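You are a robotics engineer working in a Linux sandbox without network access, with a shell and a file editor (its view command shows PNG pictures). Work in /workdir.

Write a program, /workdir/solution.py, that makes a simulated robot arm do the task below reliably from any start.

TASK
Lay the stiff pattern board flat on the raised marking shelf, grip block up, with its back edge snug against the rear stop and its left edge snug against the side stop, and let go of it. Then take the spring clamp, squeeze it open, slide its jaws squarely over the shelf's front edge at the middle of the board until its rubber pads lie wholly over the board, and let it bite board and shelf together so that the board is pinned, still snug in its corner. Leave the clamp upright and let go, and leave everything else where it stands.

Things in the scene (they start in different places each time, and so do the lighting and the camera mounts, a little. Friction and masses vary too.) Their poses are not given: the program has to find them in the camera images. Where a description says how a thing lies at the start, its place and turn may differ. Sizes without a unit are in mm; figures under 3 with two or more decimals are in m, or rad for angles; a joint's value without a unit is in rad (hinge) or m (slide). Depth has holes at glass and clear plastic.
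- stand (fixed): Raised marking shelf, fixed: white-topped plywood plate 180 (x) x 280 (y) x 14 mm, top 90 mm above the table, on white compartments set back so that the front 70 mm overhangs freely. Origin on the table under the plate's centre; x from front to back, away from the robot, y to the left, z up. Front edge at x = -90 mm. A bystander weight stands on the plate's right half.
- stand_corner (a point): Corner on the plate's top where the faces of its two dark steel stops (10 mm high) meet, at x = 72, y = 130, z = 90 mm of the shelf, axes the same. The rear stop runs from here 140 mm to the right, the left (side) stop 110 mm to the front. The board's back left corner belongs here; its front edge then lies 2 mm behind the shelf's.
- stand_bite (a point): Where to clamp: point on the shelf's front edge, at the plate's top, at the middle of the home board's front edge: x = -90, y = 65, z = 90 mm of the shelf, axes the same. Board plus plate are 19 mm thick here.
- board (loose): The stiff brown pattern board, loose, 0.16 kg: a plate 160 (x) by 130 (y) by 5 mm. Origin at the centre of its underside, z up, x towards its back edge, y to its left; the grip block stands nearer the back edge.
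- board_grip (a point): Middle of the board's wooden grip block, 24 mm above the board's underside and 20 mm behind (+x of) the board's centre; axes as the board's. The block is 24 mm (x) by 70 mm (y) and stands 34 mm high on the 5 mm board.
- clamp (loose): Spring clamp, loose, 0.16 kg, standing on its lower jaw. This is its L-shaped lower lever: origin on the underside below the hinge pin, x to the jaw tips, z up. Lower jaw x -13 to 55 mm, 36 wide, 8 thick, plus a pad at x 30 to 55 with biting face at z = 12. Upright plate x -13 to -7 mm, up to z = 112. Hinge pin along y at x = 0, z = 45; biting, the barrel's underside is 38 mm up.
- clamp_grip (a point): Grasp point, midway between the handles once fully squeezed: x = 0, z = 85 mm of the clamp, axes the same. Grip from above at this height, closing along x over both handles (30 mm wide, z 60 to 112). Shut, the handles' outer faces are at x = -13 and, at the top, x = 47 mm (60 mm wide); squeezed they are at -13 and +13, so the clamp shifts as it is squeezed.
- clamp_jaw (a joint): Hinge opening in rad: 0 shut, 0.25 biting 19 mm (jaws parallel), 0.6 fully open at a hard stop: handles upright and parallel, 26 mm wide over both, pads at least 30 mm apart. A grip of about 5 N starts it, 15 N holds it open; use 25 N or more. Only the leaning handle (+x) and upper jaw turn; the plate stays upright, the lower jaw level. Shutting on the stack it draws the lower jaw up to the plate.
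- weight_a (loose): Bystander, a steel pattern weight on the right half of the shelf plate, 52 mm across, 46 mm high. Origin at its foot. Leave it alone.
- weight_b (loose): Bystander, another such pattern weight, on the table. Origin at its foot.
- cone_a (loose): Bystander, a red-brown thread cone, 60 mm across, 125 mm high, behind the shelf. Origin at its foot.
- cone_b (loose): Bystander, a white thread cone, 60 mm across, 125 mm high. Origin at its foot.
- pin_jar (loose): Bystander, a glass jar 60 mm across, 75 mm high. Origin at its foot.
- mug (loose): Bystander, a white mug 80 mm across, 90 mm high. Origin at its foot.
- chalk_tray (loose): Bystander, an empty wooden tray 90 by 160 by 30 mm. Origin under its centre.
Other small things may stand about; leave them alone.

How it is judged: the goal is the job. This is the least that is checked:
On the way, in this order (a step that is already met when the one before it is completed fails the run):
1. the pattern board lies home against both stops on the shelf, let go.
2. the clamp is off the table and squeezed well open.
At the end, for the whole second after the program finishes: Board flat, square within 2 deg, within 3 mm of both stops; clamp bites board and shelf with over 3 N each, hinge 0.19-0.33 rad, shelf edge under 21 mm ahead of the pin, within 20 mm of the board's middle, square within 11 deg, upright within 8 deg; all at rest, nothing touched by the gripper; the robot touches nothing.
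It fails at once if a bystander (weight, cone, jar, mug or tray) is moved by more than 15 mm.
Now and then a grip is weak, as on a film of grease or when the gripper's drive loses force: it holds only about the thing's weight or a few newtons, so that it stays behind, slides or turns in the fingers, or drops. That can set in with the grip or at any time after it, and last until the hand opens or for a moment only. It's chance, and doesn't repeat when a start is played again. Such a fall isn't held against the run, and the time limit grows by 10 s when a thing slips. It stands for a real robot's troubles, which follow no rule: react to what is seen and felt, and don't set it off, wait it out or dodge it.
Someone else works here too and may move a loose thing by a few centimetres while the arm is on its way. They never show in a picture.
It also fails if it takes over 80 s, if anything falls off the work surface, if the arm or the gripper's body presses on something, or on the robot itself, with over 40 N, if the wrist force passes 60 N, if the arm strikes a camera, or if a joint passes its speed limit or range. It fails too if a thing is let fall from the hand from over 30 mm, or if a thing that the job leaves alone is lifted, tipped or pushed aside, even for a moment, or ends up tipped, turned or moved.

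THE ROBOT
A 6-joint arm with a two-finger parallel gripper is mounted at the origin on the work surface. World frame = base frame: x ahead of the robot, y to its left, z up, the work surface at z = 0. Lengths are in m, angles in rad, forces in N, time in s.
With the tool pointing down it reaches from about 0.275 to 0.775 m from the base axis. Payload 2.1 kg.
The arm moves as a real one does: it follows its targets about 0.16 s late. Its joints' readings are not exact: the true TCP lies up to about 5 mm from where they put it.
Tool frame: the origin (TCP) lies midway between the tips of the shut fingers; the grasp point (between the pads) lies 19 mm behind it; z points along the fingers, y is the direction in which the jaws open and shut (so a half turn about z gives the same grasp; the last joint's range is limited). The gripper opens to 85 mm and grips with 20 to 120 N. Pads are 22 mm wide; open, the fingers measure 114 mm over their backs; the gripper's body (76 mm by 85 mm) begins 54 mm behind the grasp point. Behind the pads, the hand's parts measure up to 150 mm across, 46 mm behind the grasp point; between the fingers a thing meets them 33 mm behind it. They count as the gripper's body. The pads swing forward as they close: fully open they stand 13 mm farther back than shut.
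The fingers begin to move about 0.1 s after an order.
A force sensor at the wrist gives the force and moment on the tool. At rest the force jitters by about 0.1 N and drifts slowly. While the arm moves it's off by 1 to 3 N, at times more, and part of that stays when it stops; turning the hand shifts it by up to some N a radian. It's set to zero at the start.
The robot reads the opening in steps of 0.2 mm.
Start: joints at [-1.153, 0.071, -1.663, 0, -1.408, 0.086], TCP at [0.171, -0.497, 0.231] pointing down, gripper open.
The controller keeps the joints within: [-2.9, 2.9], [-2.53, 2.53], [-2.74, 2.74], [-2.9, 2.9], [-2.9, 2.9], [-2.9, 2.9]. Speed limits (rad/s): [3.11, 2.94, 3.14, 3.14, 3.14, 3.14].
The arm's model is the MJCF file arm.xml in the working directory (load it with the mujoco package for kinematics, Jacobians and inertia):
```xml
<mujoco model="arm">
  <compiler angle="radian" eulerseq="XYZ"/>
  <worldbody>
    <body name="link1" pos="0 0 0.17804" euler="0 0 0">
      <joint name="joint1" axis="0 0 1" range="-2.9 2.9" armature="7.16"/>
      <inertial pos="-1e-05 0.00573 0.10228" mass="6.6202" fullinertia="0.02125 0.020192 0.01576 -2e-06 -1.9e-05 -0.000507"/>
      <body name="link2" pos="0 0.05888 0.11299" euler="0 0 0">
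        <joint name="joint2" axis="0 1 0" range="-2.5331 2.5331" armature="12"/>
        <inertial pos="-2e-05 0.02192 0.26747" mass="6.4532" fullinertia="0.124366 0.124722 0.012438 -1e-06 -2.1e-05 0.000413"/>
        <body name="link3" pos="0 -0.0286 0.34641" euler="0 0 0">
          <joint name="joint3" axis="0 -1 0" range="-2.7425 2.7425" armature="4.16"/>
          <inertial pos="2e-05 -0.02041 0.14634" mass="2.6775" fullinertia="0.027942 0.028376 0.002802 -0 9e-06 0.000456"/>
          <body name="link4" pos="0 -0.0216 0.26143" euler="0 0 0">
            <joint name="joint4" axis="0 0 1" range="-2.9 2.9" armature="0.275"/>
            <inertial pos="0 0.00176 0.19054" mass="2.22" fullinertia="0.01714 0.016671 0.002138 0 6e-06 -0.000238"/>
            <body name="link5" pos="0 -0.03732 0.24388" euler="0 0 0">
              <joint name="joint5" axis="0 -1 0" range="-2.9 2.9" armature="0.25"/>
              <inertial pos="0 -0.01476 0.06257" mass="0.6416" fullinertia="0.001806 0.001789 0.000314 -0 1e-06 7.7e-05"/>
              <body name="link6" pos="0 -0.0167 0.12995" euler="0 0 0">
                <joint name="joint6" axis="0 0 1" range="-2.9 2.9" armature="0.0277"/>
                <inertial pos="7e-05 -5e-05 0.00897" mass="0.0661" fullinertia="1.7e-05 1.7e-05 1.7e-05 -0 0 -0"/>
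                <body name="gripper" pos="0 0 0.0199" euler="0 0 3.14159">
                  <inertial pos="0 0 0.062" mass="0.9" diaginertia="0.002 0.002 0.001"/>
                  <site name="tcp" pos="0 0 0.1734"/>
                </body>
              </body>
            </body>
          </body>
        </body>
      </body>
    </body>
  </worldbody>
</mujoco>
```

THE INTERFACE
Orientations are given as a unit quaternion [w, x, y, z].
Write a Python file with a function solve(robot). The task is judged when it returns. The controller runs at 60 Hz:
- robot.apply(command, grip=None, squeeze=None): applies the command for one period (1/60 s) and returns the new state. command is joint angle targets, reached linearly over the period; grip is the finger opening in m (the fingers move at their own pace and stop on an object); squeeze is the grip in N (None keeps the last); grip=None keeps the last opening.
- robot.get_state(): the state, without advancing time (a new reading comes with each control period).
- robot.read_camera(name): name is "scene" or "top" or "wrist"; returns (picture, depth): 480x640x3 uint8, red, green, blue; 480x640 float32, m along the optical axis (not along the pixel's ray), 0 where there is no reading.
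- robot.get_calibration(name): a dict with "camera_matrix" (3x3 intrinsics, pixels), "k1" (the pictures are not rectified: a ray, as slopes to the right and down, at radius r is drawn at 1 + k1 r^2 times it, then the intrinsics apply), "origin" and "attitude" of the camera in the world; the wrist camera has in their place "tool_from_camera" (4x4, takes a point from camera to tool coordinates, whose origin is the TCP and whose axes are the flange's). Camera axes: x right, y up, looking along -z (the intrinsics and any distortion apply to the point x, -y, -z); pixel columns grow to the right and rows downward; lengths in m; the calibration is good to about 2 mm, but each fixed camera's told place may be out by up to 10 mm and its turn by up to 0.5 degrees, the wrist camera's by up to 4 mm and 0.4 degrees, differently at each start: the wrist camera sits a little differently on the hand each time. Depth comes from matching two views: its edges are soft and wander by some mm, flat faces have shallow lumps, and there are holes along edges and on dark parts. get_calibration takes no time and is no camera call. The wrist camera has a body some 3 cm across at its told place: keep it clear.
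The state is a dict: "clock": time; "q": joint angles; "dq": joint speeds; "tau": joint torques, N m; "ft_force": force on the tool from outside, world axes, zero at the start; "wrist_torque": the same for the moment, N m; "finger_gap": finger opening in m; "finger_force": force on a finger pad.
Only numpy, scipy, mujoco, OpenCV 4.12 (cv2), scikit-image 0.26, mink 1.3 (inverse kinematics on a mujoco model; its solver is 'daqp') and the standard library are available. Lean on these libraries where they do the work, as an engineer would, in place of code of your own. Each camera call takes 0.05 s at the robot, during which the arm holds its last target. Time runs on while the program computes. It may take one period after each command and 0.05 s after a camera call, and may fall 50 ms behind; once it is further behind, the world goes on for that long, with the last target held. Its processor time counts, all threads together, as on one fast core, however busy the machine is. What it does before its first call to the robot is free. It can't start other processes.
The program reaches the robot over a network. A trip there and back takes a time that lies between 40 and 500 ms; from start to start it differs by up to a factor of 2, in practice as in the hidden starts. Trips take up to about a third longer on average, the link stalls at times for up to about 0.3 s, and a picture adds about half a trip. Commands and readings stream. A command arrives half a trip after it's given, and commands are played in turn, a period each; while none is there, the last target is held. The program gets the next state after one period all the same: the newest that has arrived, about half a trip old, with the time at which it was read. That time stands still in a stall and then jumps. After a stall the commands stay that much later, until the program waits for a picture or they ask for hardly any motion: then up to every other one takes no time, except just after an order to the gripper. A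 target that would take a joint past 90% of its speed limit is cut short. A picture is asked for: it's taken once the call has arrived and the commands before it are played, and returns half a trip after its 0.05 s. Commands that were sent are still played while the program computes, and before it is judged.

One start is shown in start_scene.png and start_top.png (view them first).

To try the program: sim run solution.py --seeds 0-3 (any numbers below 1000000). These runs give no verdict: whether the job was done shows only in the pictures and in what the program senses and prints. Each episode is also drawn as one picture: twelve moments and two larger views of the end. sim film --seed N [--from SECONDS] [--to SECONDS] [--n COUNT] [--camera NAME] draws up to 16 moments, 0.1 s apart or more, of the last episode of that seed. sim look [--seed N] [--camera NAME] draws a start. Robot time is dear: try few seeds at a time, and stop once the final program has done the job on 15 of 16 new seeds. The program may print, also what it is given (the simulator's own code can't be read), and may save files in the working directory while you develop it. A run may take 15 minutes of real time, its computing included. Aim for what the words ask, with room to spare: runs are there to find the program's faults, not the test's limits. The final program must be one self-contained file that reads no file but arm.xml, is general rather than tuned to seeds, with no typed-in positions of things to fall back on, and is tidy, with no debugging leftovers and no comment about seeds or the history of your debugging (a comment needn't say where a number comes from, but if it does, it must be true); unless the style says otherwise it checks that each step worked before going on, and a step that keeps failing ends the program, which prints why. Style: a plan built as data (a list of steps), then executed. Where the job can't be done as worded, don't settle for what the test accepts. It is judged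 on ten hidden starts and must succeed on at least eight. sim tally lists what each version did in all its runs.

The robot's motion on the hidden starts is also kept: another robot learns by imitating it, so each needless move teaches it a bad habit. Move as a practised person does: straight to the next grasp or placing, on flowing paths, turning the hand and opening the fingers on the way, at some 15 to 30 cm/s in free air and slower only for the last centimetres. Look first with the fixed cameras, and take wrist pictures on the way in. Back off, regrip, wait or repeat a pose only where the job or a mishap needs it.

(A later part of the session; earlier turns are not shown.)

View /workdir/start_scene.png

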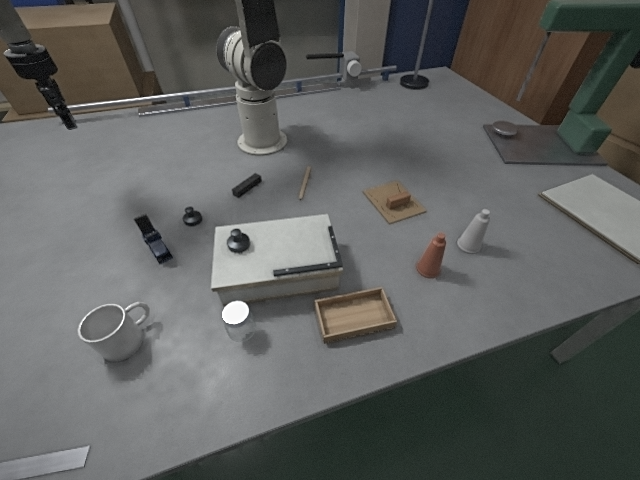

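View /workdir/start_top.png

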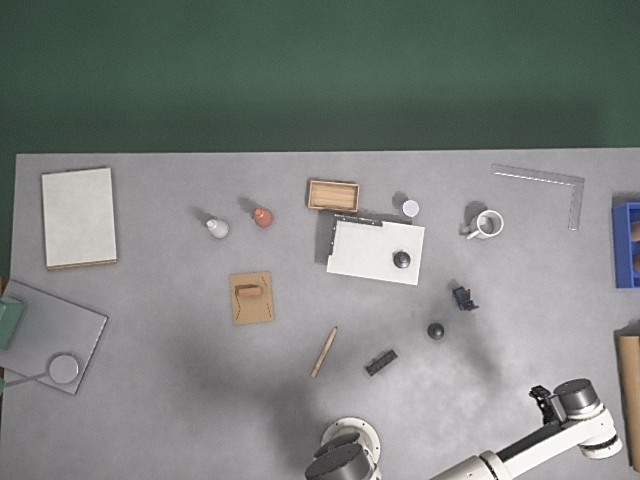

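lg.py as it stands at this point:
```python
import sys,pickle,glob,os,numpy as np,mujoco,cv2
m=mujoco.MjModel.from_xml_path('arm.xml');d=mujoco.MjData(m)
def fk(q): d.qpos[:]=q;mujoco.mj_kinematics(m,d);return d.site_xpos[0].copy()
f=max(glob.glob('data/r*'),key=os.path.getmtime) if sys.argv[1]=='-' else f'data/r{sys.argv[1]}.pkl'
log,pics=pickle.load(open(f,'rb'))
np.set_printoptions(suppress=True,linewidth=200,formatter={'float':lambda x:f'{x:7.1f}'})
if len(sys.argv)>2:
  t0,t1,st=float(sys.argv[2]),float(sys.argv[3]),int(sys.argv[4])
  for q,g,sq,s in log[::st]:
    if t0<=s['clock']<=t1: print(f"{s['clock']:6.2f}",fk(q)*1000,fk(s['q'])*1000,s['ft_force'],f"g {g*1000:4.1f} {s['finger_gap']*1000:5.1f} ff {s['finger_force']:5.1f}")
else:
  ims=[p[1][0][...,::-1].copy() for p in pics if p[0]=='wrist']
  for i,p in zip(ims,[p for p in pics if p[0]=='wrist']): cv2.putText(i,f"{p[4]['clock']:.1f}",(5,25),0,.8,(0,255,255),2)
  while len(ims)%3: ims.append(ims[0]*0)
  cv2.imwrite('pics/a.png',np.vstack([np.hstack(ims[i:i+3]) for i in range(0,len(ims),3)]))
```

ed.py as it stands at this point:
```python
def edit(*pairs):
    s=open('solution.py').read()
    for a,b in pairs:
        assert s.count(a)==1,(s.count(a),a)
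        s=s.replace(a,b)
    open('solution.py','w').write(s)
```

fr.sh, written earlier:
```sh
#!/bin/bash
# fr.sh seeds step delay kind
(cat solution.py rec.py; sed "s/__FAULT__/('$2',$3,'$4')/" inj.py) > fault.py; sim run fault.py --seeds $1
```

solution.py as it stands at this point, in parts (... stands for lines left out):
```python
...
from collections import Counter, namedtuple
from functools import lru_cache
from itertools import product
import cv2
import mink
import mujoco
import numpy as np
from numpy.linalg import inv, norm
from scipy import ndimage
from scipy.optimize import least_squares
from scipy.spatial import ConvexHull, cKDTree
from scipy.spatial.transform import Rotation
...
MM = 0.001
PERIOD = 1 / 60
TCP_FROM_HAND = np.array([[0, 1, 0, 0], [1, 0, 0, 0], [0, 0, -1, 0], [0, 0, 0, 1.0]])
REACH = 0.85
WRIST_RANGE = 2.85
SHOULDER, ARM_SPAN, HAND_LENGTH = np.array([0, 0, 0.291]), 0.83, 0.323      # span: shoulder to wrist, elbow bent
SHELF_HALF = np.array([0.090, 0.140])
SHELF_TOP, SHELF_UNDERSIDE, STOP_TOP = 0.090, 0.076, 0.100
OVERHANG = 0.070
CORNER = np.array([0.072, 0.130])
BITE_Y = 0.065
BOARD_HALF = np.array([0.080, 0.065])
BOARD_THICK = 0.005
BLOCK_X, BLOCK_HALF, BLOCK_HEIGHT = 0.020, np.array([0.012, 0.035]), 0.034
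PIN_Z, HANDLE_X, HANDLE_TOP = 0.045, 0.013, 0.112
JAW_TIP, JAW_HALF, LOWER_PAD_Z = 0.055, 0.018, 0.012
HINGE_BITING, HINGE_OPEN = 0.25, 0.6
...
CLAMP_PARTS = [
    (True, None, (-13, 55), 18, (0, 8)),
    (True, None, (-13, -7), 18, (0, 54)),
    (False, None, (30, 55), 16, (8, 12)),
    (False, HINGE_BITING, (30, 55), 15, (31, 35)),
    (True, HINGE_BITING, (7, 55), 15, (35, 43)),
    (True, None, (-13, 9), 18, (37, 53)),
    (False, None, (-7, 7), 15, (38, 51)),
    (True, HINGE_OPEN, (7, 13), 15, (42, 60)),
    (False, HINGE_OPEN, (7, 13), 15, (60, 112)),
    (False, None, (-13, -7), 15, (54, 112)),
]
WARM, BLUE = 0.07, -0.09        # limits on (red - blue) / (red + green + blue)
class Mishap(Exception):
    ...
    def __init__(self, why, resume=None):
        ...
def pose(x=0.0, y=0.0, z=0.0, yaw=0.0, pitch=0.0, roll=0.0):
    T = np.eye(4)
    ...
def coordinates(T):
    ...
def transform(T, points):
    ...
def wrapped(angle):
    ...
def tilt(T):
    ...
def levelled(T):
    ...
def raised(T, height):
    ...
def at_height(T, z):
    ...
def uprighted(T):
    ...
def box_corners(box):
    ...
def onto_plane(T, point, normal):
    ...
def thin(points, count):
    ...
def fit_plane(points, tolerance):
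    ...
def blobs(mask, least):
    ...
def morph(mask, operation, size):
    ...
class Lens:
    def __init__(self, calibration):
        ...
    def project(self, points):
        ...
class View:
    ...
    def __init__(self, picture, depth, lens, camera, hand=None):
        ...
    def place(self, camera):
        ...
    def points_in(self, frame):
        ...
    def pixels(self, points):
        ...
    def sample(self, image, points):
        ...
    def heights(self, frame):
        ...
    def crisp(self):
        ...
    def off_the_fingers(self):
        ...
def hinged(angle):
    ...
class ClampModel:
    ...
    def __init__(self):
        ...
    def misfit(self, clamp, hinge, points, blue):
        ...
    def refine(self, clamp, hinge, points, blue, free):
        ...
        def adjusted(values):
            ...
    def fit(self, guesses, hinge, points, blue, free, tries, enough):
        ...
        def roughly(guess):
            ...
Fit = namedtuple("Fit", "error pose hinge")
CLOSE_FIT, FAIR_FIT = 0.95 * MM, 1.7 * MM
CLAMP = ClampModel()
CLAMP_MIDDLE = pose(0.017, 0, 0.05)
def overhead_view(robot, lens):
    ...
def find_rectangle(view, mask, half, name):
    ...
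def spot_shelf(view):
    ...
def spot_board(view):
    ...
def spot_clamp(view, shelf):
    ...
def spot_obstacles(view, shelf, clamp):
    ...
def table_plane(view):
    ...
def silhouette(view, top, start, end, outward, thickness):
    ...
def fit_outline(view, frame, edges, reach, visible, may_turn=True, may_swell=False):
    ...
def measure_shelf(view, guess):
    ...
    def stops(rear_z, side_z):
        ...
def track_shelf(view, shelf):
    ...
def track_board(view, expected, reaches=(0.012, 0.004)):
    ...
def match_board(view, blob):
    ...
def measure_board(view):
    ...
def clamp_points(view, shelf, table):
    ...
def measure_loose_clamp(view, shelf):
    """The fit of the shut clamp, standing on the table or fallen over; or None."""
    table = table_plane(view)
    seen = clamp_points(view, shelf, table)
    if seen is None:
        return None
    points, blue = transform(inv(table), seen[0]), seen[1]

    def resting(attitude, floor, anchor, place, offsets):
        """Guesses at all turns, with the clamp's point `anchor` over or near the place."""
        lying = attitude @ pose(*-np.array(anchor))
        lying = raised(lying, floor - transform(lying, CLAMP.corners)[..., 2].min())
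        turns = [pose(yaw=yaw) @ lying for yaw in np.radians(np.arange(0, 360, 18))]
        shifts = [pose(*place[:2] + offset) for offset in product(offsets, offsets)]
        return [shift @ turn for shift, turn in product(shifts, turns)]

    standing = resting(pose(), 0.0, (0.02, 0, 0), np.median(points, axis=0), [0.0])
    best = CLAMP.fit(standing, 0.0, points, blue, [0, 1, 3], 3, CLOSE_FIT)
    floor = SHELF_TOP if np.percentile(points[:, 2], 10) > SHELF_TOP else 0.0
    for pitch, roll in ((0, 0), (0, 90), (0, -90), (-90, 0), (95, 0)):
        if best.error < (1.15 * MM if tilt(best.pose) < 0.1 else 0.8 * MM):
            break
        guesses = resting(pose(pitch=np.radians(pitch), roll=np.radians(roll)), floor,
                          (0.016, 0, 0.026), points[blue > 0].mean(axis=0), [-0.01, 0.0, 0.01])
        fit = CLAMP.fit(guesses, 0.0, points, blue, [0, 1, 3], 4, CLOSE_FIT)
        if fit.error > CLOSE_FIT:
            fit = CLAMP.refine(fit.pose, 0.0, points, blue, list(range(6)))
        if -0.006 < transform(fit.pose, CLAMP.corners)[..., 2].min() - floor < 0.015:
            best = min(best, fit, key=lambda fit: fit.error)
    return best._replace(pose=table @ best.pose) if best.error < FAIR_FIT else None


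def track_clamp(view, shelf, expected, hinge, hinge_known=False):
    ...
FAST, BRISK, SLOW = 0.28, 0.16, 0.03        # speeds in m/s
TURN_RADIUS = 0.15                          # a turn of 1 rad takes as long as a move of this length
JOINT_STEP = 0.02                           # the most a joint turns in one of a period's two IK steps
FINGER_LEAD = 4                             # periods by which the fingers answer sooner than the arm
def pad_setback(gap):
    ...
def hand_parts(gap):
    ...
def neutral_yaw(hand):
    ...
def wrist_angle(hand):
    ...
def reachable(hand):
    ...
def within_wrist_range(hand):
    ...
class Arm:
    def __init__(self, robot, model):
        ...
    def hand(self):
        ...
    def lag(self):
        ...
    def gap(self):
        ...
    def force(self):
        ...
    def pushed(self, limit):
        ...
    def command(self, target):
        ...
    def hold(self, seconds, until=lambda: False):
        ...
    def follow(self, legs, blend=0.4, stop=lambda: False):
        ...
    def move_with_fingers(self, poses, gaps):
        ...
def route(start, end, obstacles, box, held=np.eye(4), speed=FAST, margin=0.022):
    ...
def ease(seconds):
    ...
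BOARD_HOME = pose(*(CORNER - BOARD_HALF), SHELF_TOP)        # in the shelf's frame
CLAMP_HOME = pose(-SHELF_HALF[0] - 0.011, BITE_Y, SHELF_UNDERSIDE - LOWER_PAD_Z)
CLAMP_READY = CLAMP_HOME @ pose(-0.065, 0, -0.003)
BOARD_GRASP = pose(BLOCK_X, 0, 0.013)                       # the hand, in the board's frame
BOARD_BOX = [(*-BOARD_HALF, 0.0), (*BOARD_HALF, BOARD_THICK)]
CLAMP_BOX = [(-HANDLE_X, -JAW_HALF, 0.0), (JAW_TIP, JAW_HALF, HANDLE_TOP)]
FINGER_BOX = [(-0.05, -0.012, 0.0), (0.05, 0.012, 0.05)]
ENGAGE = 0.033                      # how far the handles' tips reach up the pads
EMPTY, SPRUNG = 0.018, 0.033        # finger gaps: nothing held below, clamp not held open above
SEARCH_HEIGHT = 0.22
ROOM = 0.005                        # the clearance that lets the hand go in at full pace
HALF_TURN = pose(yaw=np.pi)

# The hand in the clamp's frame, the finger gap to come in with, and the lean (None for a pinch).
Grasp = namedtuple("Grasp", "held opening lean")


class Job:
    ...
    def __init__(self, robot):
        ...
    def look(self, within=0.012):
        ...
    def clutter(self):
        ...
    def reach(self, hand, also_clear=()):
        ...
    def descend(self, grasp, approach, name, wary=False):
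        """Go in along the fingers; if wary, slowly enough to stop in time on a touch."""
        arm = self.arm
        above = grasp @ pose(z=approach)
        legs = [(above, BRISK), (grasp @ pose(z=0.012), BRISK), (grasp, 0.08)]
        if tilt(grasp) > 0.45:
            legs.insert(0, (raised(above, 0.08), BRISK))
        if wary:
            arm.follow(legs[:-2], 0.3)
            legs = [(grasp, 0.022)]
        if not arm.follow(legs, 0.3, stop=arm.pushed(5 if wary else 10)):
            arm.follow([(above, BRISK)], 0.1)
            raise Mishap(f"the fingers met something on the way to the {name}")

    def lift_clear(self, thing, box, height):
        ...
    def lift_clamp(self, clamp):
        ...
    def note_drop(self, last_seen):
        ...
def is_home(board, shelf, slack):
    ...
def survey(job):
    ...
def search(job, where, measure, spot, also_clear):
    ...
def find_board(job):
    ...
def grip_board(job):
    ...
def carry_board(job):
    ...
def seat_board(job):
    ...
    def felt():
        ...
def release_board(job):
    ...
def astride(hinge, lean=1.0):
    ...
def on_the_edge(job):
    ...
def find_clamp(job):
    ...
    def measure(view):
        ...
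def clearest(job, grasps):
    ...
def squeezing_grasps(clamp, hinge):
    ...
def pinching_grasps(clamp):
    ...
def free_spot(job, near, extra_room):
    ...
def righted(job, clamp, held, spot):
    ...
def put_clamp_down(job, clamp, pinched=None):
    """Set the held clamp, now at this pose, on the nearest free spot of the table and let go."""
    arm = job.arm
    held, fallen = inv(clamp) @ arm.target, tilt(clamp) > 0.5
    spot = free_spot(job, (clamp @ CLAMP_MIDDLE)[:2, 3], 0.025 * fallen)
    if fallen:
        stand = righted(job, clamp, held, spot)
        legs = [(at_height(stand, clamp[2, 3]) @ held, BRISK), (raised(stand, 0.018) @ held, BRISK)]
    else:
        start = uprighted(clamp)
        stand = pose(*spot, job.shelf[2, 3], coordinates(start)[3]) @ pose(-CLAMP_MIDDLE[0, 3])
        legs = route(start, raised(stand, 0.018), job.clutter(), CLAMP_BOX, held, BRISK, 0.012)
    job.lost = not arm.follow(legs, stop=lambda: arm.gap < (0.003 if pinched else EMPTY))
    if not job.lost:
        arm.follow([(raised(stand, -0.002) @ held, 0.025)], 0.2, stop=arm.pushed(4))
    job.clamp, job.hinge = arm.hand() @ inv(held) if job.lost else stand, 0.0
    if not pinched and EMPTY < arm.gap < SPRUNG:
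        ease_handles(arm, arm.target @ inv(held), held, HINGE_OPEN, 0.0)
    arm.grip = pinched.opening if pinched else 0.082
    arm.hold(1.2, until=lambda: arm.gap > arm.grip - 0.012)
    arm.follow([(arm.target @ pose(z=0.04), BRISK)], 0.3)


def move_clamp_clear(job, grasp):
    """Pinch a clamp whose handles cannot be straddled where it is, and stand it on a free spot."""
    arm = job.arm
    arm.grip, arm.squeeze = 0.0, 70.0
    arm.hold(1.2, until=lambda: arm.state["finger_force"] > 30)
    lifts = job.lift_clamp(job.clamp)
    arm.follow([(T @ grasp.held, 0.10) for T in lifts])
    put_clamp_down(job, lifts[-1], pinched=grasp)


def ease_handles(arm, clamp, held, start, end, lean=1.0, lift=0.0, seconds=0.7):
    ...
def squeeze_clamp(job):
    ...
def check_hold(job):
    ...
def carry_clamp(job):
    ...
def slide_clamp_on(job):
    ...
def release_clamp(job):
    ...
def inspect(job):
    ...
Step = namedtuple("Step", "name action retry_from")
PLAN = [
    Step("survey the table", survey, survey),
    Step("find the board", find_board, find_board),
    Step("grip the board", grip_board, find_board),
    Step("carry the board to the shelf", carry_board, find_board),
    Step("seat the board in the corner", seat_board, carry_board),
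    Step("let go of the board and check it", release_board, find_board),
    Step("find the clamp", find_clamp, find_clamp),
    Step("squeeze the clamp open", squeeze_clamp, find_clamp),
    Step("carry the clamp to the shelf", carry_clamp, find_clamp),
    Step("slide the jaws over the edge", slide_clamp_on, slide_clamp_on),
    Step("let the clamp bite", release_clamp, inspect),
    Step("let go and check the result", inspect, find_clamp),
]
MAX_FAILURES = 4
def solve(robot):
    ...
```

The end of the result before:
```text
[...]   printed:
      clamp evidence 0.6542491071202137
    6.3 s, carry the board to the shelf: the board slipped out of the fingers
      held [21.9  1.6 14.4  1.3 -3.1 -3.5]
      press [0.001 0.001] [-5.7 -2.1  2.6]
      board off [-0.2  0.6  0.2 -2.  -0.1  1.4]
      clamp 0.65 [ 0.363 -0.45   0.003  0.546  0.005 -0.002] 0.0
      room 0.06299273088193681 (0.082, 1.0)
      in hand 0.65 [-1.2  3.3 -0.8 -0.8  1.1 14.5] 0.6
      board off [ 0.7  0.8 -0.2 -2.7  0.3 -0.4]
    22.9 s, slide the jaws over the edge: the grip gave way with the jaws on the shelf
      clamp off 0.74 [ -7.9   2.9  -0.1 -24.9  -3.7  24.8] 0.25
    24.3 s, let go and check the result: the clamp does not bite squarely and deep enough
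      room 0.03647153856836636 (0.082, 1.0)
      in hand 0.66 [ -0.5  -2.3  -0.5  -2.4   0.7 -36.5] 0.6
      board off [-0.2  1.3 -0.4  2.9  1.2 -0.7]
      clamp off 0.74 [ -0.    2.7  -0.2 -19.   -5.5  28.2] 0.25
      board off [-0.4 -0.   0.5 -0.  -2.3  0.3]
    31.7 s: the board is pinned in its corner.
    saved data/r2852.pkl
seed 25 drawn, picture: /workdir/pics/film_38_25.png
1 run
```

```bash
cd /workdir && python lg.py 942
```

View /workdir/pics/a.png

```bash
cd /workdir && python lg.py 942 23 44 15; sim film --seed 21 --from 24 --to 43 --n 16 --camera wrist
```

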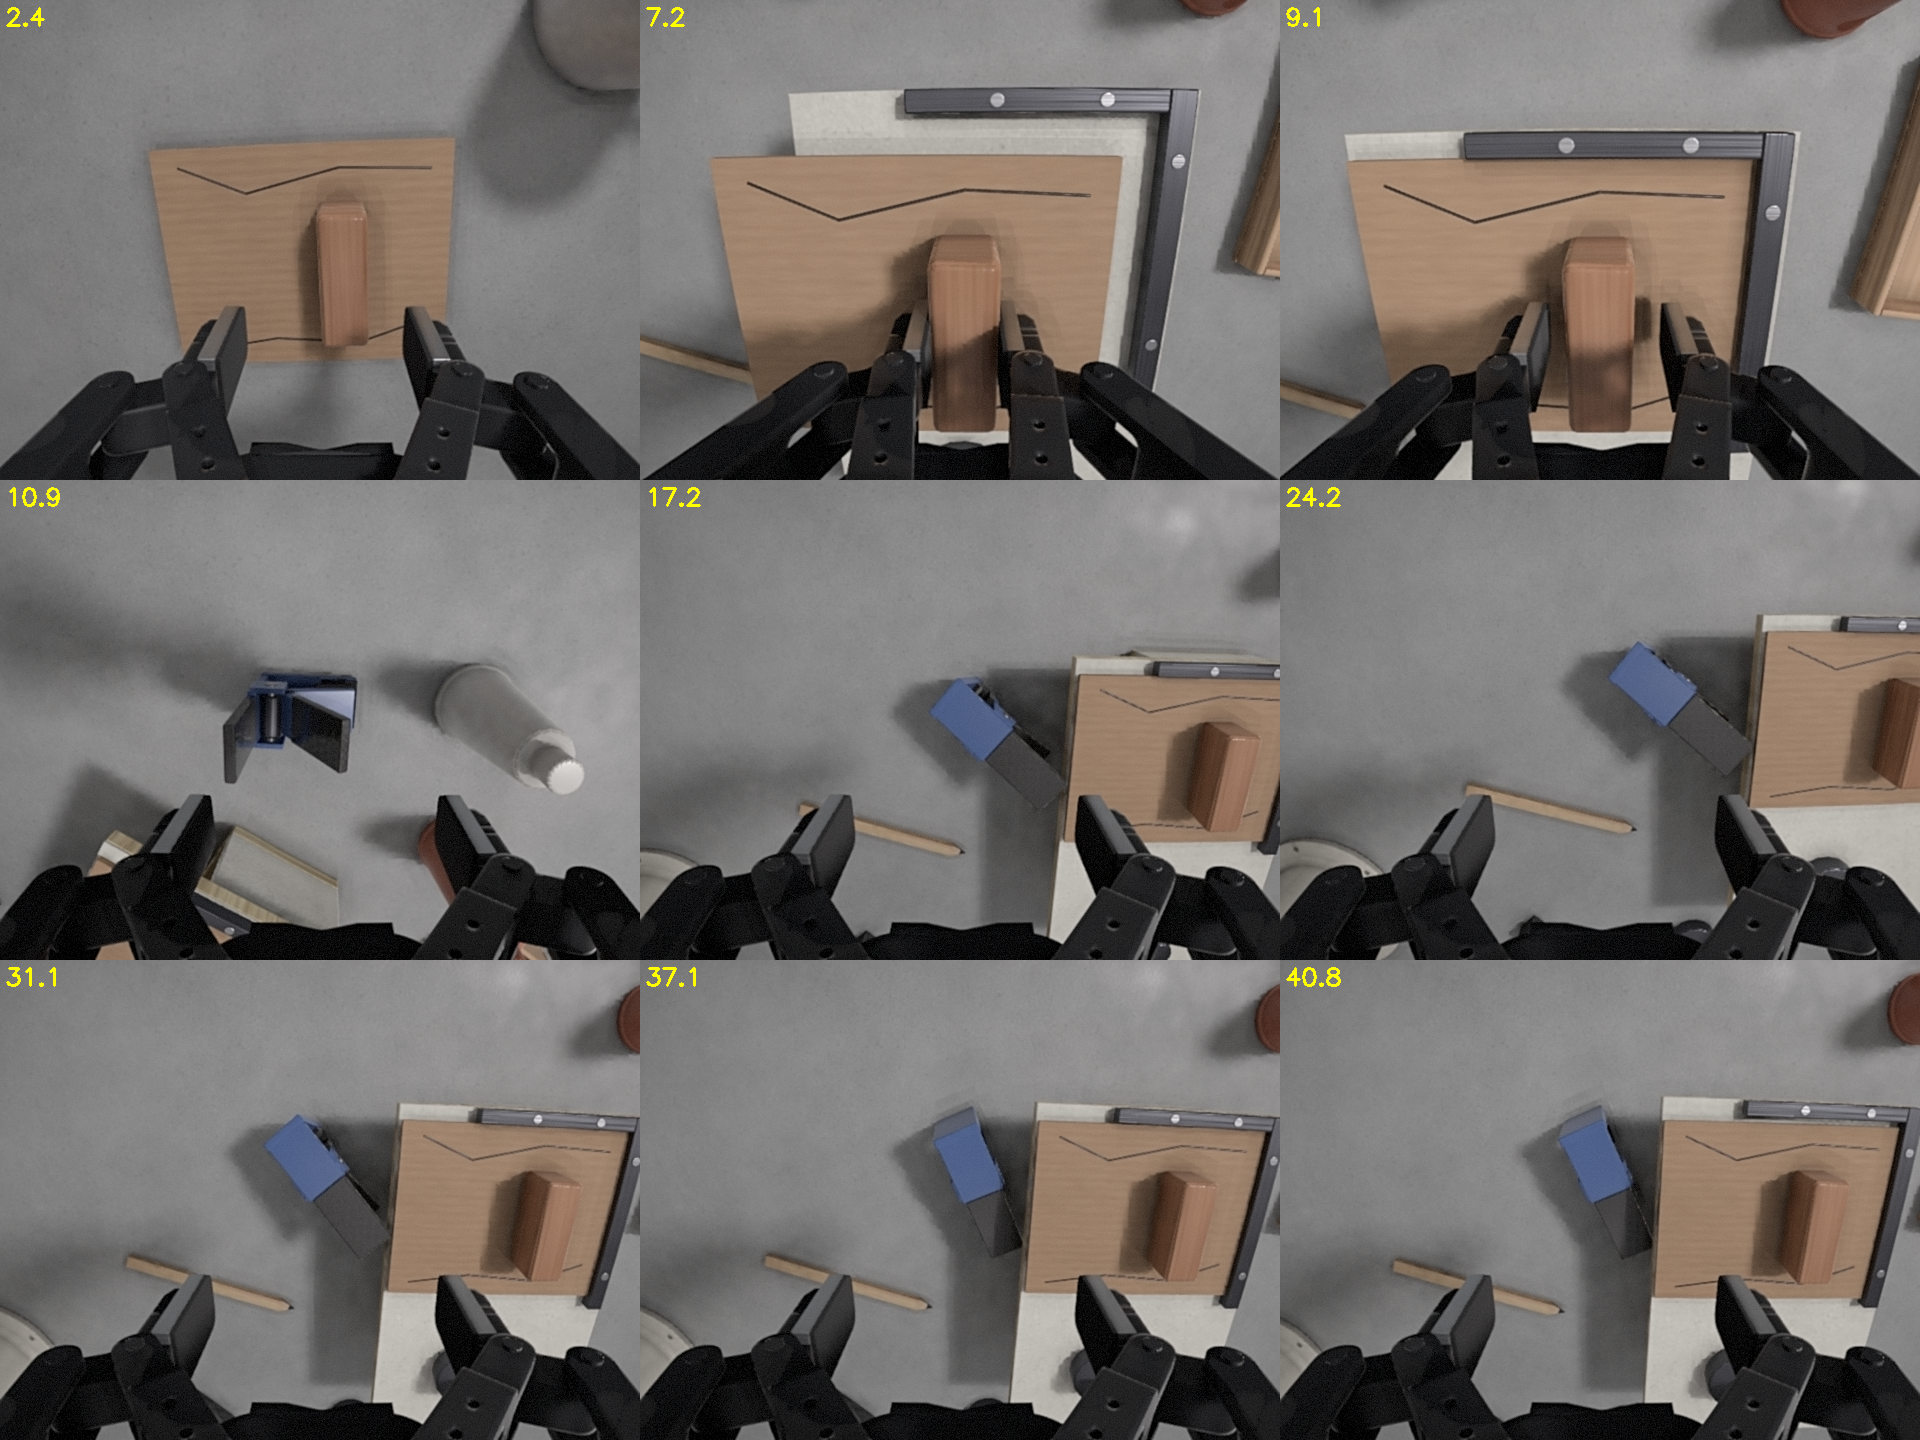

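```text
 23.23 [  340.3    78.6   222.0] [  320.0     9.8   223.4] [   -1.1     1.0    -0.2] g 82.0  82.0 ff   0.0
 23.48 [  360.2   145.7   220.9] [  339.6    76.7   222.4] [    0.4    -0.1     0.4] g 82.0  82.0 ff   0.0
 23.73 [  375.7   198.3   220.1] [  359.2   143.6   221.4] [   -0.5     0.2     0.3] g 82.0  82.0 ff   0.0
 24.45 [  376.9   202.4   220.0] [  377.0   201.9   220.4] [   -0.3    -0.2    -0.1] g 54.0  82.0 ff   0.0
 24.69 [  382.2   204.2   204.9] [  377.0   202.4   219.9] [   -0.4    -0.4     0.2] g 54.0  71.9 ff   0.0
 24.95 [  394.5   208.5   170.3] [  384.0   204.8   205.0] [   -0.7     0.1     1.3] g 54.0  53.9 ff   0.0
 25.19 [  406.7   212.7   135.6] [  395.0   208.8   171.3] [    0.4    -0.5     0.2] g 54.0  53.9 ff   0.0
 25.43 [  415.9   213.1    99.2] [  406.7   213.0   137.8] [    0.1    -0.6     0.6] g 54.0  53.9 ff   0.0
 25.69 [  418.8   210.4    77.1] [  415.6   214.1   100.8] [   -0.0    -0.3    -0.6] g 54.0  53.9 ff   0.0
 25.93 [  418.9   210.3    76.2] [  418.3   210.8    78.9] [   -0.3    -0.3    -0.3] g  0.0  53.9 ff   0.0
 26.20 [  418.9   210.3    76.2] [  419.2   210.7    76.9] [   -0.3    -0.4     0.1] g  0.0  30.8 ff   0.0
 26.45 [  418.9   210.3    76.2] [  419.0   210.5    76.5] [   -1.0    -0.3     0.9] g  0.0   0.0 ff   0.4
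 26.69 [  418.9   210.3    76.2] [  419.0   210.4    76.3] [   -1.3    -0.1     2.3] g  0.0   0.0 ff   1.2
 26.93 [  418.9   210.3    76.2] [  419.0   210.4    76.3] [   -1.4    -0.1     2.9] g  0.0   0.0 ff   1.5
 27.18 [  418.9   210.3    77.6] [  419.0   210.4    76.3] [   -1.4    -0.1     3.3] g  0.0   0.0 ff   1.6
 27.44 [  418.9   210.3    97.0] [  418.2   209.5    77.2] [   -0.4    -0.4    -0.4] g  0.0   0.0 ff   0.0
 27.68 [  418.9   210.3   122.0] [  419.0   210.1    96.8] [   -0.3    -0.2     0.2] g  0.0   0.0 ff   0.0
 27.93 [  418.9   210.3   147.0] [  419.1   210.2   121.1] [   -0.5    -0.3    -0.5] g  0.0   0.0 ff   0.0
 28.19 [  418.9   210.3   172.0] [  419.1   210.2   146.8] [   -0.2    -0.0    -0.6] g  0.0   0.0 ff   0.0
 28.44 [  418.9   210.3   193.5] [  419.1   210.2   171.8] [   -0.4    -0.2    -0.3] g  0.0   0.0 ff   0.0
 28.70 [  418.9   210.3   196.2] [  419.2   210.5   192.9] [   -0.3    -0.4     0.3] g 54.0   0.0 ff   0.0
 28.94 [  418.9   210.3   196.2] [  418.8   210.2   195.8] [   -0.3    -0.3    -0.1] g 54.0   9.6 ff   0.0
 29.19 [  418.9   210.3   196.2] [  418.9   210.3   196.0] [   -0.2    -0.4    -0.1] g 54.0  46.9 ff   0.0
 29.43 [  416.7   212.4   213.3] [  418.9   210.3   196.3] [    0.0    -0.5    -0.4] g 54.0  53.9 ff   0.0
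 29.69 [  413.8   215.1   235.5] [  416.4   212.5   215.0] [    0.3    -1.0    -0.8] g 54.0  53.9 ff   0.0
 29.94 [  413.2   215.7   239.8] [  414.2   215.5   235.1] [   -0.3    -0.4     0.4] g 82.0  54.5 ff   0.0
 30.17 [  409.4   219.2   271.5] [  413.0   215.2   238.7] [   -0.1    -0.4    -0.8] g 82.0  81.8 ff   0.0
 30.44 [  417.4   209.3   257.8] [  409.9   219.6   270.5] [   -0.2     0.1     1.0] g 82.0  82.0 ff   0.0
 30.69 [  429.6   194.8   224.7] [  417.0   211.0   259.1] [    0.1    -0.9     0.9] g 82.0  82.0 ff   0.0
 31.38 [  431.3   192.7   220.0] [  431.2   193.4   220.7] [   -0.5    -0.2     0.1] g 54.0  82.0 ff   0.0
 31.63 [  429.3   196.4   203.1] [  431.3   192.9   220.1] [   -0.4    -0.3     0.1] g 54.0  72.9 ff   0.0
 31.89 [  424.5   204.8   164.4] [  429.9   196.1   202.9] [    0.3    -0.8     0.6] g 54.0  53.9 ff   0.0
 32.14 [  419.9   213.1   125.5] [  424.8   204.6   164.7] [   -0.5    -0.0     0.1] g 54.0  53.9 ff   0.0
 32.39 [  421.1   212.7    87.9] [  420.1   212.8   125.9] [   -0.2     0.4    -0.5] g 54.0  53.9 ff   0.0
 32.63 [  422.7   210.9    73.5] [  420.2   213.4    90.3] [    0.3    -0.0    -0.6] g 54.0  53.9 ff   0.0
 32.89 [  422.7   210.9    73.5] [  422.4   210.8    74.2] [   -0.3    -0.4     0.0] g  0.0  53.9 ff   0.0
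 33.14 [  422.7   210.9    73.5] [  423.3   210.9    74.5] [  -11.2     1.4    18.2] g  0.0  21.7 ff  17.1
 33.40 [  422.7   210.9    84.5] [  423.5   210.6    75.3] [   -6.8    -3.6    19.4] g  0.0   2.2 ff  60.2
 33.64 [  422.7   210.9   109.3] [  422.3   210.0    84.0] [   -0.2    -0.7    -0.7] g  0.0   0.0 ff   0.0
 33.88 [  422.7   210.9   134.3] [  423.0   210.8   108.4] [   -0.5    -0.5    -0.0] g  0.0   0.0 ff   0.0
 34.13 [  422.7   210.9   159.3] [  422.9   210.7   133.2] [   -0.1    -0.1    -0.3] g  0.0   0.0 ff   0.0
 34.38 [  422.7   210.9   183.9] [  422.9   210.8   158.2] [   -0.5    -0.8    -0.5] g  0.0   0.0 ff   0.0
 34.64 [  422.7   210.9   193.5] [  422.9   211.0   183.3] [   -0.2    -0.2    -0.1] g  0.0   0.0 ff   0.0
 34.90 [  422.7   210.9   193.5] [  422.7   210.9   192.9] [   -0.5    -0.5     0.1] g 54.0   0.0 ff   0.0
 35.13 [  422.7   210.9   193.5] [  422.6   210.8   193.2] [   -0.4    -0.5    -0.0] g 54.0  33.3 ff   0.0
 35.38 [  422.1   211.6   199.5] [  422.7   210.9   193.4] [   -0.3    -0.4    -0.1] g 54.0  53.9 ff   0.0
 35.64 [  418.5   215.7   230.9] [  421.5   211.5   201.1] [   -0.2    -0.2    -0.7] g 54.0  53.9 ff   0.0
 35.89 [  418.2   216.0   233.5] [  419.3   216.1   229.9] [   -0.2    -0.6     0.7] g 82.0  53.9 ff   0.0
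 36.14 [  415.5   219.1   257.8] [  417.8   215.8   234.1] [   -0.0    -0.7    -0.5] g 82.0  77.3 ff   0.0
 36.38 [  418.2   214.1   265.0] [  415.6   219.0   256.9] [   -0.8     0.2     0.0] g 82.0  82.0 ff   0.0
 36.64 [  430.6   195.5   227.4] [  418.2   215.7   264.9] [   -1.8     0.9     1.5] g 82.0  82.0 ff   0.0
 36.89 [  433.0   192.0   220.0] [  430.4   196.5   230.7] [    0.3    -1.0    -0.6] g 82.0  82.0 ff   0.0
 37.60 [  433.7   191.4   205.2] [  433.0   192.2   220.1] [   -0.3    -0.3     0.5] g 54.0  75.3 ff   0.0
 37.84 [  435.5   189.9   165.4] [  434.0   192.0   203.2] [   -0.1    -0.7     0.5] g 54.0  53.9 ff   0.0
 38.10 [  437.3   188.5   125.5] [  435.5   190.1   163.6] [   -0.4    -0.5    -0.1] g 54.0  53.9 ff   0.0
 38.34 [  438.8   187.2    90.3] [  437.2   188.7   126.4] [    0.3    -0.4     0.5] g 54.0  53.9 ff   0.0
 38.59 [  439.0   187.1    87.3] [  438.2   186.5    92.0] [   -0.4    -0.4    -0.8] g 54.0  53.9 ff   0.0
 38.85 [  438.8   187.8    83.2] [  439.0   187.1    87.6] [   -0.1    -0.3     0.4] g 54.0  53.9 ff   0.0
 39.09 [  438.7   188.7    77.8] [  439.1   187.6    83.9] [   -0.4     0.0     0.2] g 54.0  53.9 ff   0.0
 39.34 [  438.6   189.0    75.9] [  438.6   188.7    78.3] [   -4.5    -0.7     7.7] g 54.0  53.9 ff   3.1
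 39.60 [  439.0   187.0    87.7] [  437.4   189.3    75.5] [   -2.3     1.6     1.0] g 82.0  53.9 ff   1.3
 39.85 [  439.6   183.4   109.8] [  437.8   187.2    87.3] [  -12.9     1.9    -0.5] g 82.0  70.4 ff   6.4
 40.10 [  440.4   180.6   159.5] [  434.2   185.1   105.1] [  -19.6     9.6     1.9] g 82.0  81.8 ff  10.4
 40.33 [  440.5   184.0   215.0] [  440.2   179.5   150.2] [    0.8    -1.7    -0.2] g 82.0  82.0 ff   0.0
 41.07 [  440.5   184.3   220.0] [  440.5   183.9   219.9] [   -0.1    -0.2     0.1] g 54.0  82.0 ff   0.0
 41.33 [  440.3   184.5   202.6] [  440.5   184.2   219.9] [   -0.3    -0.4     0.4] g 54.0  71.9 ff   0.0
 41.58 [  439.9   185.1   162.7] [  440.6   185.2   200.0] [   -0.2    -0.4    -0.1] g 54.0  53.9 ff   0.0
 41.82 [  439.5   185.6   122.7] [  440.0   185.4   162.5] [    0.1    -0.1     0.4] g 54.0  53.9 ff   0.0
 42.08 [  439.1   186.0    92.1] [  439.6   185.9   122.5] [    0.1    -1.3     0.1] g 54.0  53.9 ff   0.0
 42.32 [  439.1   186.1    90.9] [  438.6   185.3    93.6] [   -0.2    -0.7    -0.6] g 54.0  53.9 ff   0.0
 42.57 [  439.0   186.8    86.3] [  439.4   186.4    91.4] [   -0.2    -0.2     0.4] g 54.0  53.9 ff   0.0
 42.82 [  438.8   187.6    80.8] [  439.2   186.5    86.4] [   -0.2    -0.3     0.3] g 54.0  53.9 ff   0.0
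 43.07 [  438.8   187.9    78.9] [  439.1   187.6    81.1] [   -1.3    -1.3     5.2] g 54.0  53.9 ff   2.6
picture: /workdir/pics/part_2_21.png
```

```bash
cd /workdir && cat h.py t16.py
```

```text
from solution import *
import solution as cur
import pickle,sys,time
np.set_printoptions(suppress=True,precision=4,linewidth=160)
class Log:
    def __init__(s,n):
        s.log,s.pics=pickle.load(open(f'data/r{n}.pkl','rb')); s.arm=Arm(s,mujoco.MjModel.from_xml_path('arm.xml'))
    def get_state(s): return s.pics[0][3]
    def get_calibration(s,n): return s.pics[0][2]
    def read_camera(s,n): return s.pics[0][1]
    def view(s,i):
        n,im,cal,s0,s1,k=s.pics[i]; s.arm.state=s1; H=s.arm.hand()
        return View(*im,Lens(cal),H@TCP_FROM_HAND@cal["tool_from_camera"],H),H,im[0][...,::-1].copy()
    def top(s): return overhead_view(s,Lens(s.pics[0][2]))
def draw(im,v,T,pts,col=(0,255,0),k=1):
    for u in v.lens.project(transform(inv(v.camera)@T,pts)): cv2.circle(im,tuple((((u+.5)*k-.5)*16).astype(int)),16,col,-1,cv2.LINE_AA,4)
def box(h,z,c=(0,0),n=25):
    P=np.array([(-1,-1),(1,-1),(1,1),(-1,1),(-1,-1)])*h+c
    return np.vstack([np.linspace([*a,z],[*b,z],n) for a,b in zip(P,P[1:])])
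def clampwire(h):
    out=[];S=np.array(list(product((-1,1),repeat=3)))
    for T,hf,u in zip(CLAMP.to_part,CLAMP.halves,CLAMP.upper):
        c=transform((hinged(h) if u else np.eye(4))@inv(T),S*hf)
        for i in range(8):
            for b in (1,2,4):
                if not i&b: out.append(np.linspace(c[i],c[i|b],4))
    return np.vstack(out)
from h import *
L=Log(28444); sh=spot_shelf(L.top()); v,H,p=L.view(4); sh=measure_shelf(v,sh)
r0=CLAMP.refine
fits=[]
def rf(*a): f=r0(*a); fits.append(f); return f
CLAMP.refine=rf
v,H,p=L.view(7); f=measure_loose_clamp(v,sh); tb=table_plane(v)
print([(round(float(f.error)*1e3,1),coordinates(f.pose)[2:].round(2).tolist()) for f in fits]); print(f and (f.error,coordinates(f.pose)))
pts,bl=clamp_points(v,sh,tb); p=cv2.resize(p,None,fx=4,fy=4,interpolation=cv2.INTER_CUBIC); q=p.copy()
for c,col in ((1,(255,128,0)),(0,(0,255,255)),(-1,(0,0,255))): draw(p,v,np.eye(4),pts[bl==c],col,4); print(c,np.percentile(pts[bl==c][:,2],[5,50,95]))
if f: draw(q,v,f.pose,clampwire(0),k=4)
u=(v.pixels(np.median(pts,0))*4).astype(int); sl=np.s_[u[1]-300:u[1]+300,u[0]-400:u[0]+400]
cv2.imwrite('pics/a.png',np.hstack([p[sl],q[sl]]))
class J: view=v;shelf=sh;clamp=f.pose;hinge=0.
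for G in (squeezing_grasps(f.pose,0),pinching_grasps(f.pose)):
    r,g=clearest(J,G); print('     ',round(r,4),g and (g[1:],coordinates(f.pose@g.held).round(2)))
```

```bash
cd /workdir && sed -i 's/for pitch, roll in ((0, 0), (0, 90), (0, -90), (-90, 0), (95, 0)):/for pitch, roll in ((0, 0), (0, 90), (0, -90), (-90, 0), (95, 0), (65, 0)):/' solution.py && cat > t17.py <<'E'
from h import *
L=Log(942); sh=spot_shelf(L.top()); v,H,p=L.view(2); sh=measure_shelf(v,sh)
r0=CLAMP.refine
fits=[]
def rf(*a): f=r0(*a); fits.append(f); return f
CLAMP.refine=rf
out=[]
for i in range(5,len(L.pics)):
  if L.pics[i][0]!='wrist': continue
  fits.clear()
  v,H,p=L.view(i); t=time.time(); f=measure_loose_clamp(v,sh); print(i,time.time()-t); tb=table_plane(v)
  print([(round(float(f.error)*1e3,1),coordinates(f.pose)[2:].round(2).tolist()) for f in fits if f.error<1.6e-3]); print(f and (f.error,coordinates(f.pose)))
  pts,bl=clamp_points(v,sh,tb); p=cv2.resize(p,None,fx=2,fy=2,interpolation=cv2.INTER_CUBIC); q=p.copy()
  for c,col in ((1,(255,128,0)),(0,(0,255,255)),(-1,(0,0,255))): draw(p,v,np.eye(4),pts[bl==c],col,2)
  if f: draw(q,v,f.pose,clampwire(0),k=2)
  u=(v.pixels(np.median(pts,0))*2).astype(int); sl=np.s_[u[1]-170:u[1]+200,u[0]-170:u[0]+200]
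  out.append(np.vstack([p[sl],q[sl]]))
cv2.imwrite('pics/a.png',np.hstack(out))
E
python t17.py
```

View /workdir/pics/a.png

```text
5 0.29718923568725586
[(1.5, [0.05, -0.99, 0.59, -0.1]), (1.1, [0.06, -0.86, 1.38, 0.01])]
(np.float64(0.0011131957468036879), array([ 0.4023,  0.2285,  0.0668, -0.7897,  1.3624,  0.0878]))
7 0.11061263084411621
[(1.5, [0.04, -0.92, 0.58, 0.08]), (0.6, [0.06, -0.9, 1.3, -0.03])]
(np.float64(0.0006487474721788332), array([ 0.4028,  0.2313,  0.065 , -0.8703,  1.2926,  0.0054]))
8 0.2986476421356201
[(1.5, [0.04, -0.97, 0.59, -0.06]), (1.5, [0.05, -0.98, 0.72, -0.01]), (0.6, [0.05, -1.04, 1.29, 0.01])]
(np.float64(0.0005706331168799741), array([ 0.4123,  0.2343,  0.0557, -1.0037,  1.292 ,  0.0505]))
9 0.26549386978149414
[(1.3, [0.09, -1.4, -0.89, 3.09]), (1.0, [0.06, 1.82, 1.48, 3.14]), (1.1, [0.06, 1.9, 1.48, 3.14]), (1.1, [0.06, 1.82, 1.48, 3.14]), (1.1, [0.06, 1.85, 1.48, 3.14]), (0.6, [0.06, 1.76, 1.48, 3.08])]
(np.float64(0.0005990114283122438), array([0.4279, 0.2308, 0.0576, 1.6772, 1.4748, 2.9886]))
10 0.24135255813598633
[(1.2, [0.09, -1.4, -0.88, 3.09]), (1.2, [0.09, -1.23, -0.89, 3.14]), (1.0, [0.06, 1.85, 1.48, 3.14]), (1.0, [0.06, 1.82, 1.48, 3.14]), (1.1, [0.06, 1.84, 1.48, 3.14]), (1.0, [0.06, 1.79, 1.48, 3.14]), (0.6, [0.06, 1.78, 1.48, 3.13])]
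(np.float64(0.0005825355900594708), array([0.4293, 0.2296, 0.0607, 1.7368, 1.4908, 3.0822]))
```

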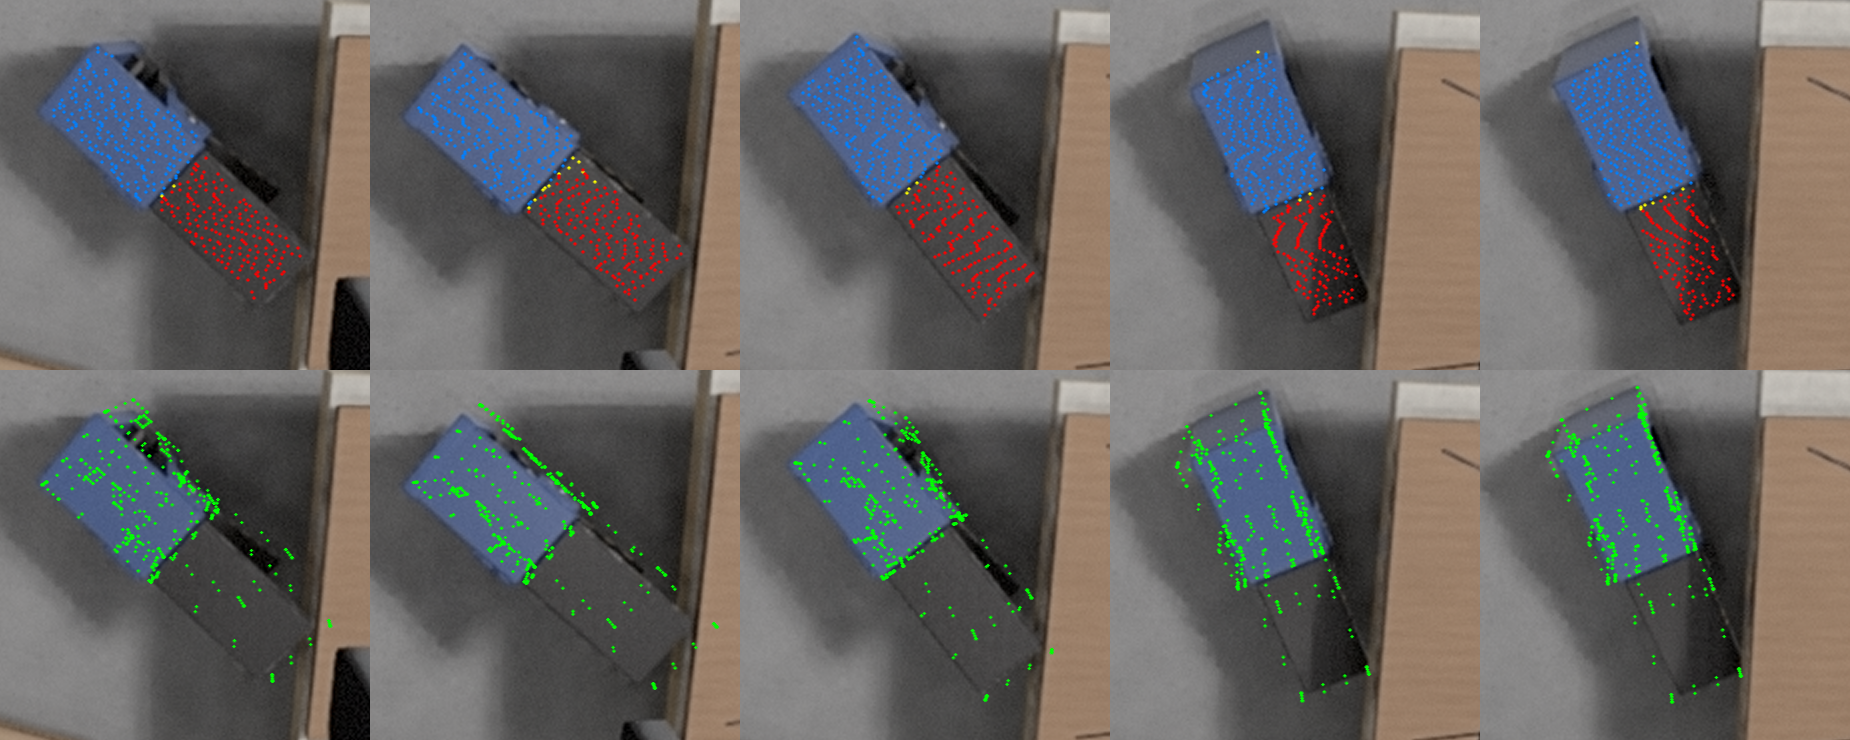

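```bash
cd /workdir && python - <<'E'
from ed import edit
edit(('''    arm.hold(1.2, until=lambda: arm.state["finger_force"] > 30)
    lifts''','''    if not arm.hold(1.2, until=lambda: arm.state["finger_force"] > 30) or arm.gap < PINCHED:
        arm.grip = grasp.opening
        arm.hold(1.0, until=lambda: arm.gap > grasp.opening - 0.008)
        raise Mishap("the fingers missed the clamp")
    lifts'''),
("(0.003 if pinched else EMPTY)","(PINCHED if pinched else EMPTY)"),
("SEARCH_HEIGHT = 0.22\n","PINCHED = 0.003                     # the least gap with a single handle between the fingers\nSEARCH_HEIGHT = 0.22\n"),
("            arm.follow([(above, BRISK)], 0.1)\n","            arm.follow([(above, BRISK), (raised(above, 0.04), BRISK)], 0.1)\n"),
("(95, 0), (65, 0))","(95, 0), (70, 0))"))
E
./fr.sh 21 carry_clamp 0.9 drop 2>&1 | grep -v -e File -e '^ *[~^]'; ./fr.sh 26 carry_board 1.3 drop 2>&1 | grep -v -e File -e '^ *[~^]';  ./fr.sh 27 carry_board 2.0 drop 2>&1 | grep -v -e File -e '^ *[~^]'
```

```text
seed 21: ran (58.93 s, 1.05 s of it while the program computed)
  peaks (forces smoothed over 0.04 s; joint_speed as a share of its limit): {'wrist_N': 55.35, 'joint_speed': 0.79}
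  printed:
      clamp evidence 1.3942028867241778
      held [19.2 -0.2 14.7  3.1  5.1  0.6]
      press [0.001 0.001] [-5.2 -1.4  0.9]
      board off [-0.1  0.7 -0.2  5.1  0.8 -1.5]
      clamp 0.81 [ 0.551  0.343  0.004  0.344 -0.009  0.001] 0.0
      room 0.027832049881471435 (0.082, 1.0)
    16.1 s, carry the clamp to the shelf: the grip does not hold the clamp open
      clamp 0.94 [0.407 0.209 0.063 1.92  1.495 2.912] 0.0
      room -0.0001413134985428291 (0.054, None)
    30.1 s, squeeze the clamp open: the clamp first had to be stood on a free spot
      clamp 0.58 [ 0.381  0.139  0.062 -1.081  1.478 -3.047] 0.0
      room 0.02980241432026963 (0.054, None)
    36.8 s, squeeze the clamp open: the clamp first had to be stood on a free spot
      clamp 0.59 [ 0.36   0.177  0.057 -1.235  1.498 -3.001] 0.0
      room 0.04575069326105184 (0.054, None)
    47.6 s, squeeze the clamp open: the clamp first had to be stood on a free spot
      clamp 0.77 [ 0.385  0.228  0.005  0.838 -0.005 -0.016] 0.0
      room 0.028663368878679 (0.082, 1.0)
      in hand 0.58 [ -0.1   4.9  -2.5 -15.2   1.5  15.8] 0.6
      board off [ 0.2  0.9  1.  -2.   1.8 -1. ]
      clamp off 0.79 [ 2.8  0.5 -1.1 -5.4 -6.  14.9] 0.25
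      board off [-0.6  0.5 -0.2  1.9 -1.9 -1.7]
    57.4 s: the board is pinned in its corner.
    saved data/r4795.pkl
seed 21 drawn, picture: /workdir/pics/film_39_21.png
1 run
seed 26: ran (32.27 s, 0.37 s of it while the program computed)
  peaks (forces smoothed over 0.04 s; joint_speed as a share of its limit): {'wrist_N': 16.7, 'joint_speed': 0.45}
  printed:
      clamp evidence 2.445613758431541
    6.2 s, carry the board to the shelf: the board slipped out of the fingers
      held [20.2  2.6 16.4  5.2 -0.8 -8.4]
      press [0.001 0.001] [-4.7 -1.2  1.2]
      board off [ 0.1  0.5  0.1 -3.3  0.8  2.5]
      clamp 0.59 [ 0.49   0.353  0.003  0.117 -0.001 -0.001] 0.0
      room 0.0623951429997827 (0.082, 1.0)
      in hand 0.64 [-1.4  1.  -0.8 -4.6  3.7 13.4] 0.6
      board off [ 1.1  0.1 -0.   1.   1.5  0.1]
      clamp off 0.77 [ 2.4 -1.2 -0.8  2.8  2.8  9.2] 0.25
      board off [ 0.5 -0.1 -0.7 -1.3 -0.3 -0.6]
    30.8 s: the board is pinned in its corner.
    saved data/r5819.pkl
seed 26 drawn, picture: /workdir/pics/film_40_26.png
1 run
seed 27: ran (36.76 s, 0.38 s of it while the program computed)
  peaks (forces smoothed over 0.04 s; joint_speed as a share of its limit): {'wrist_N': 48.96, 'joint_speed': 0.29}; upsets: ['board was moved 32 mm at 2.9 s']
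  printed:
      clamp evidence 7.482591878484797
      held [17.   1.7 14.1  0.4  5.1 -4.2]
      press [0.001 0.001] [-15.   -6.5  44.2]
    9.6 s, let go of the board and check it: the board does not lie snug in the corner
      held [17.   0.4 14.3  0.7  7.8 -3.1]
      press [0.001 0.001] [-5.1 -2.9  3.4]
      board off [ 0.4 -0.1  0.1  0.1 -0.3  1.6]
      clamp 0.67 [ 0.424 -0.354  0.    -0.096 -0.007 -0.001] 0.0
      room 0.06272623648825769 (0.082, 1.0)
      in hand 0.66 [ 1.6  1.9 -0.3 -8.   8.2  3.1] 0.6
      board off [ 1.7  1.4  1.8 -1.6 -0.5  2.5]
      clamp off 0.98 [ -0.6  -1.8   8.3  19.3  20.1 -43.6] 0.248
    27.1 s, let go and check the result: the clamp does not bite squarely and deep enough
      room 0.04091938045458093 (0.082, 1.0)
      in hand 0.62 [  5.    3.9  -7.4  -4.8 -22.6  57.2] 0.6
      board off [0.7 1.4 0.8 0.5 0.3 1.6]
      clamp off 0.65 [  3.2   1.8  -1.5 -27.7  -3.2  20.2] 0.25
      board off [-0.2 -0.1 -1.1  0.  -1.7 -0.5]
    35.3 s: the board is pinned in its corner.
    saved data/r7300.pkl
seed 27 drawn, picture: /workdir/pics/film_41_27.png
1 run
```

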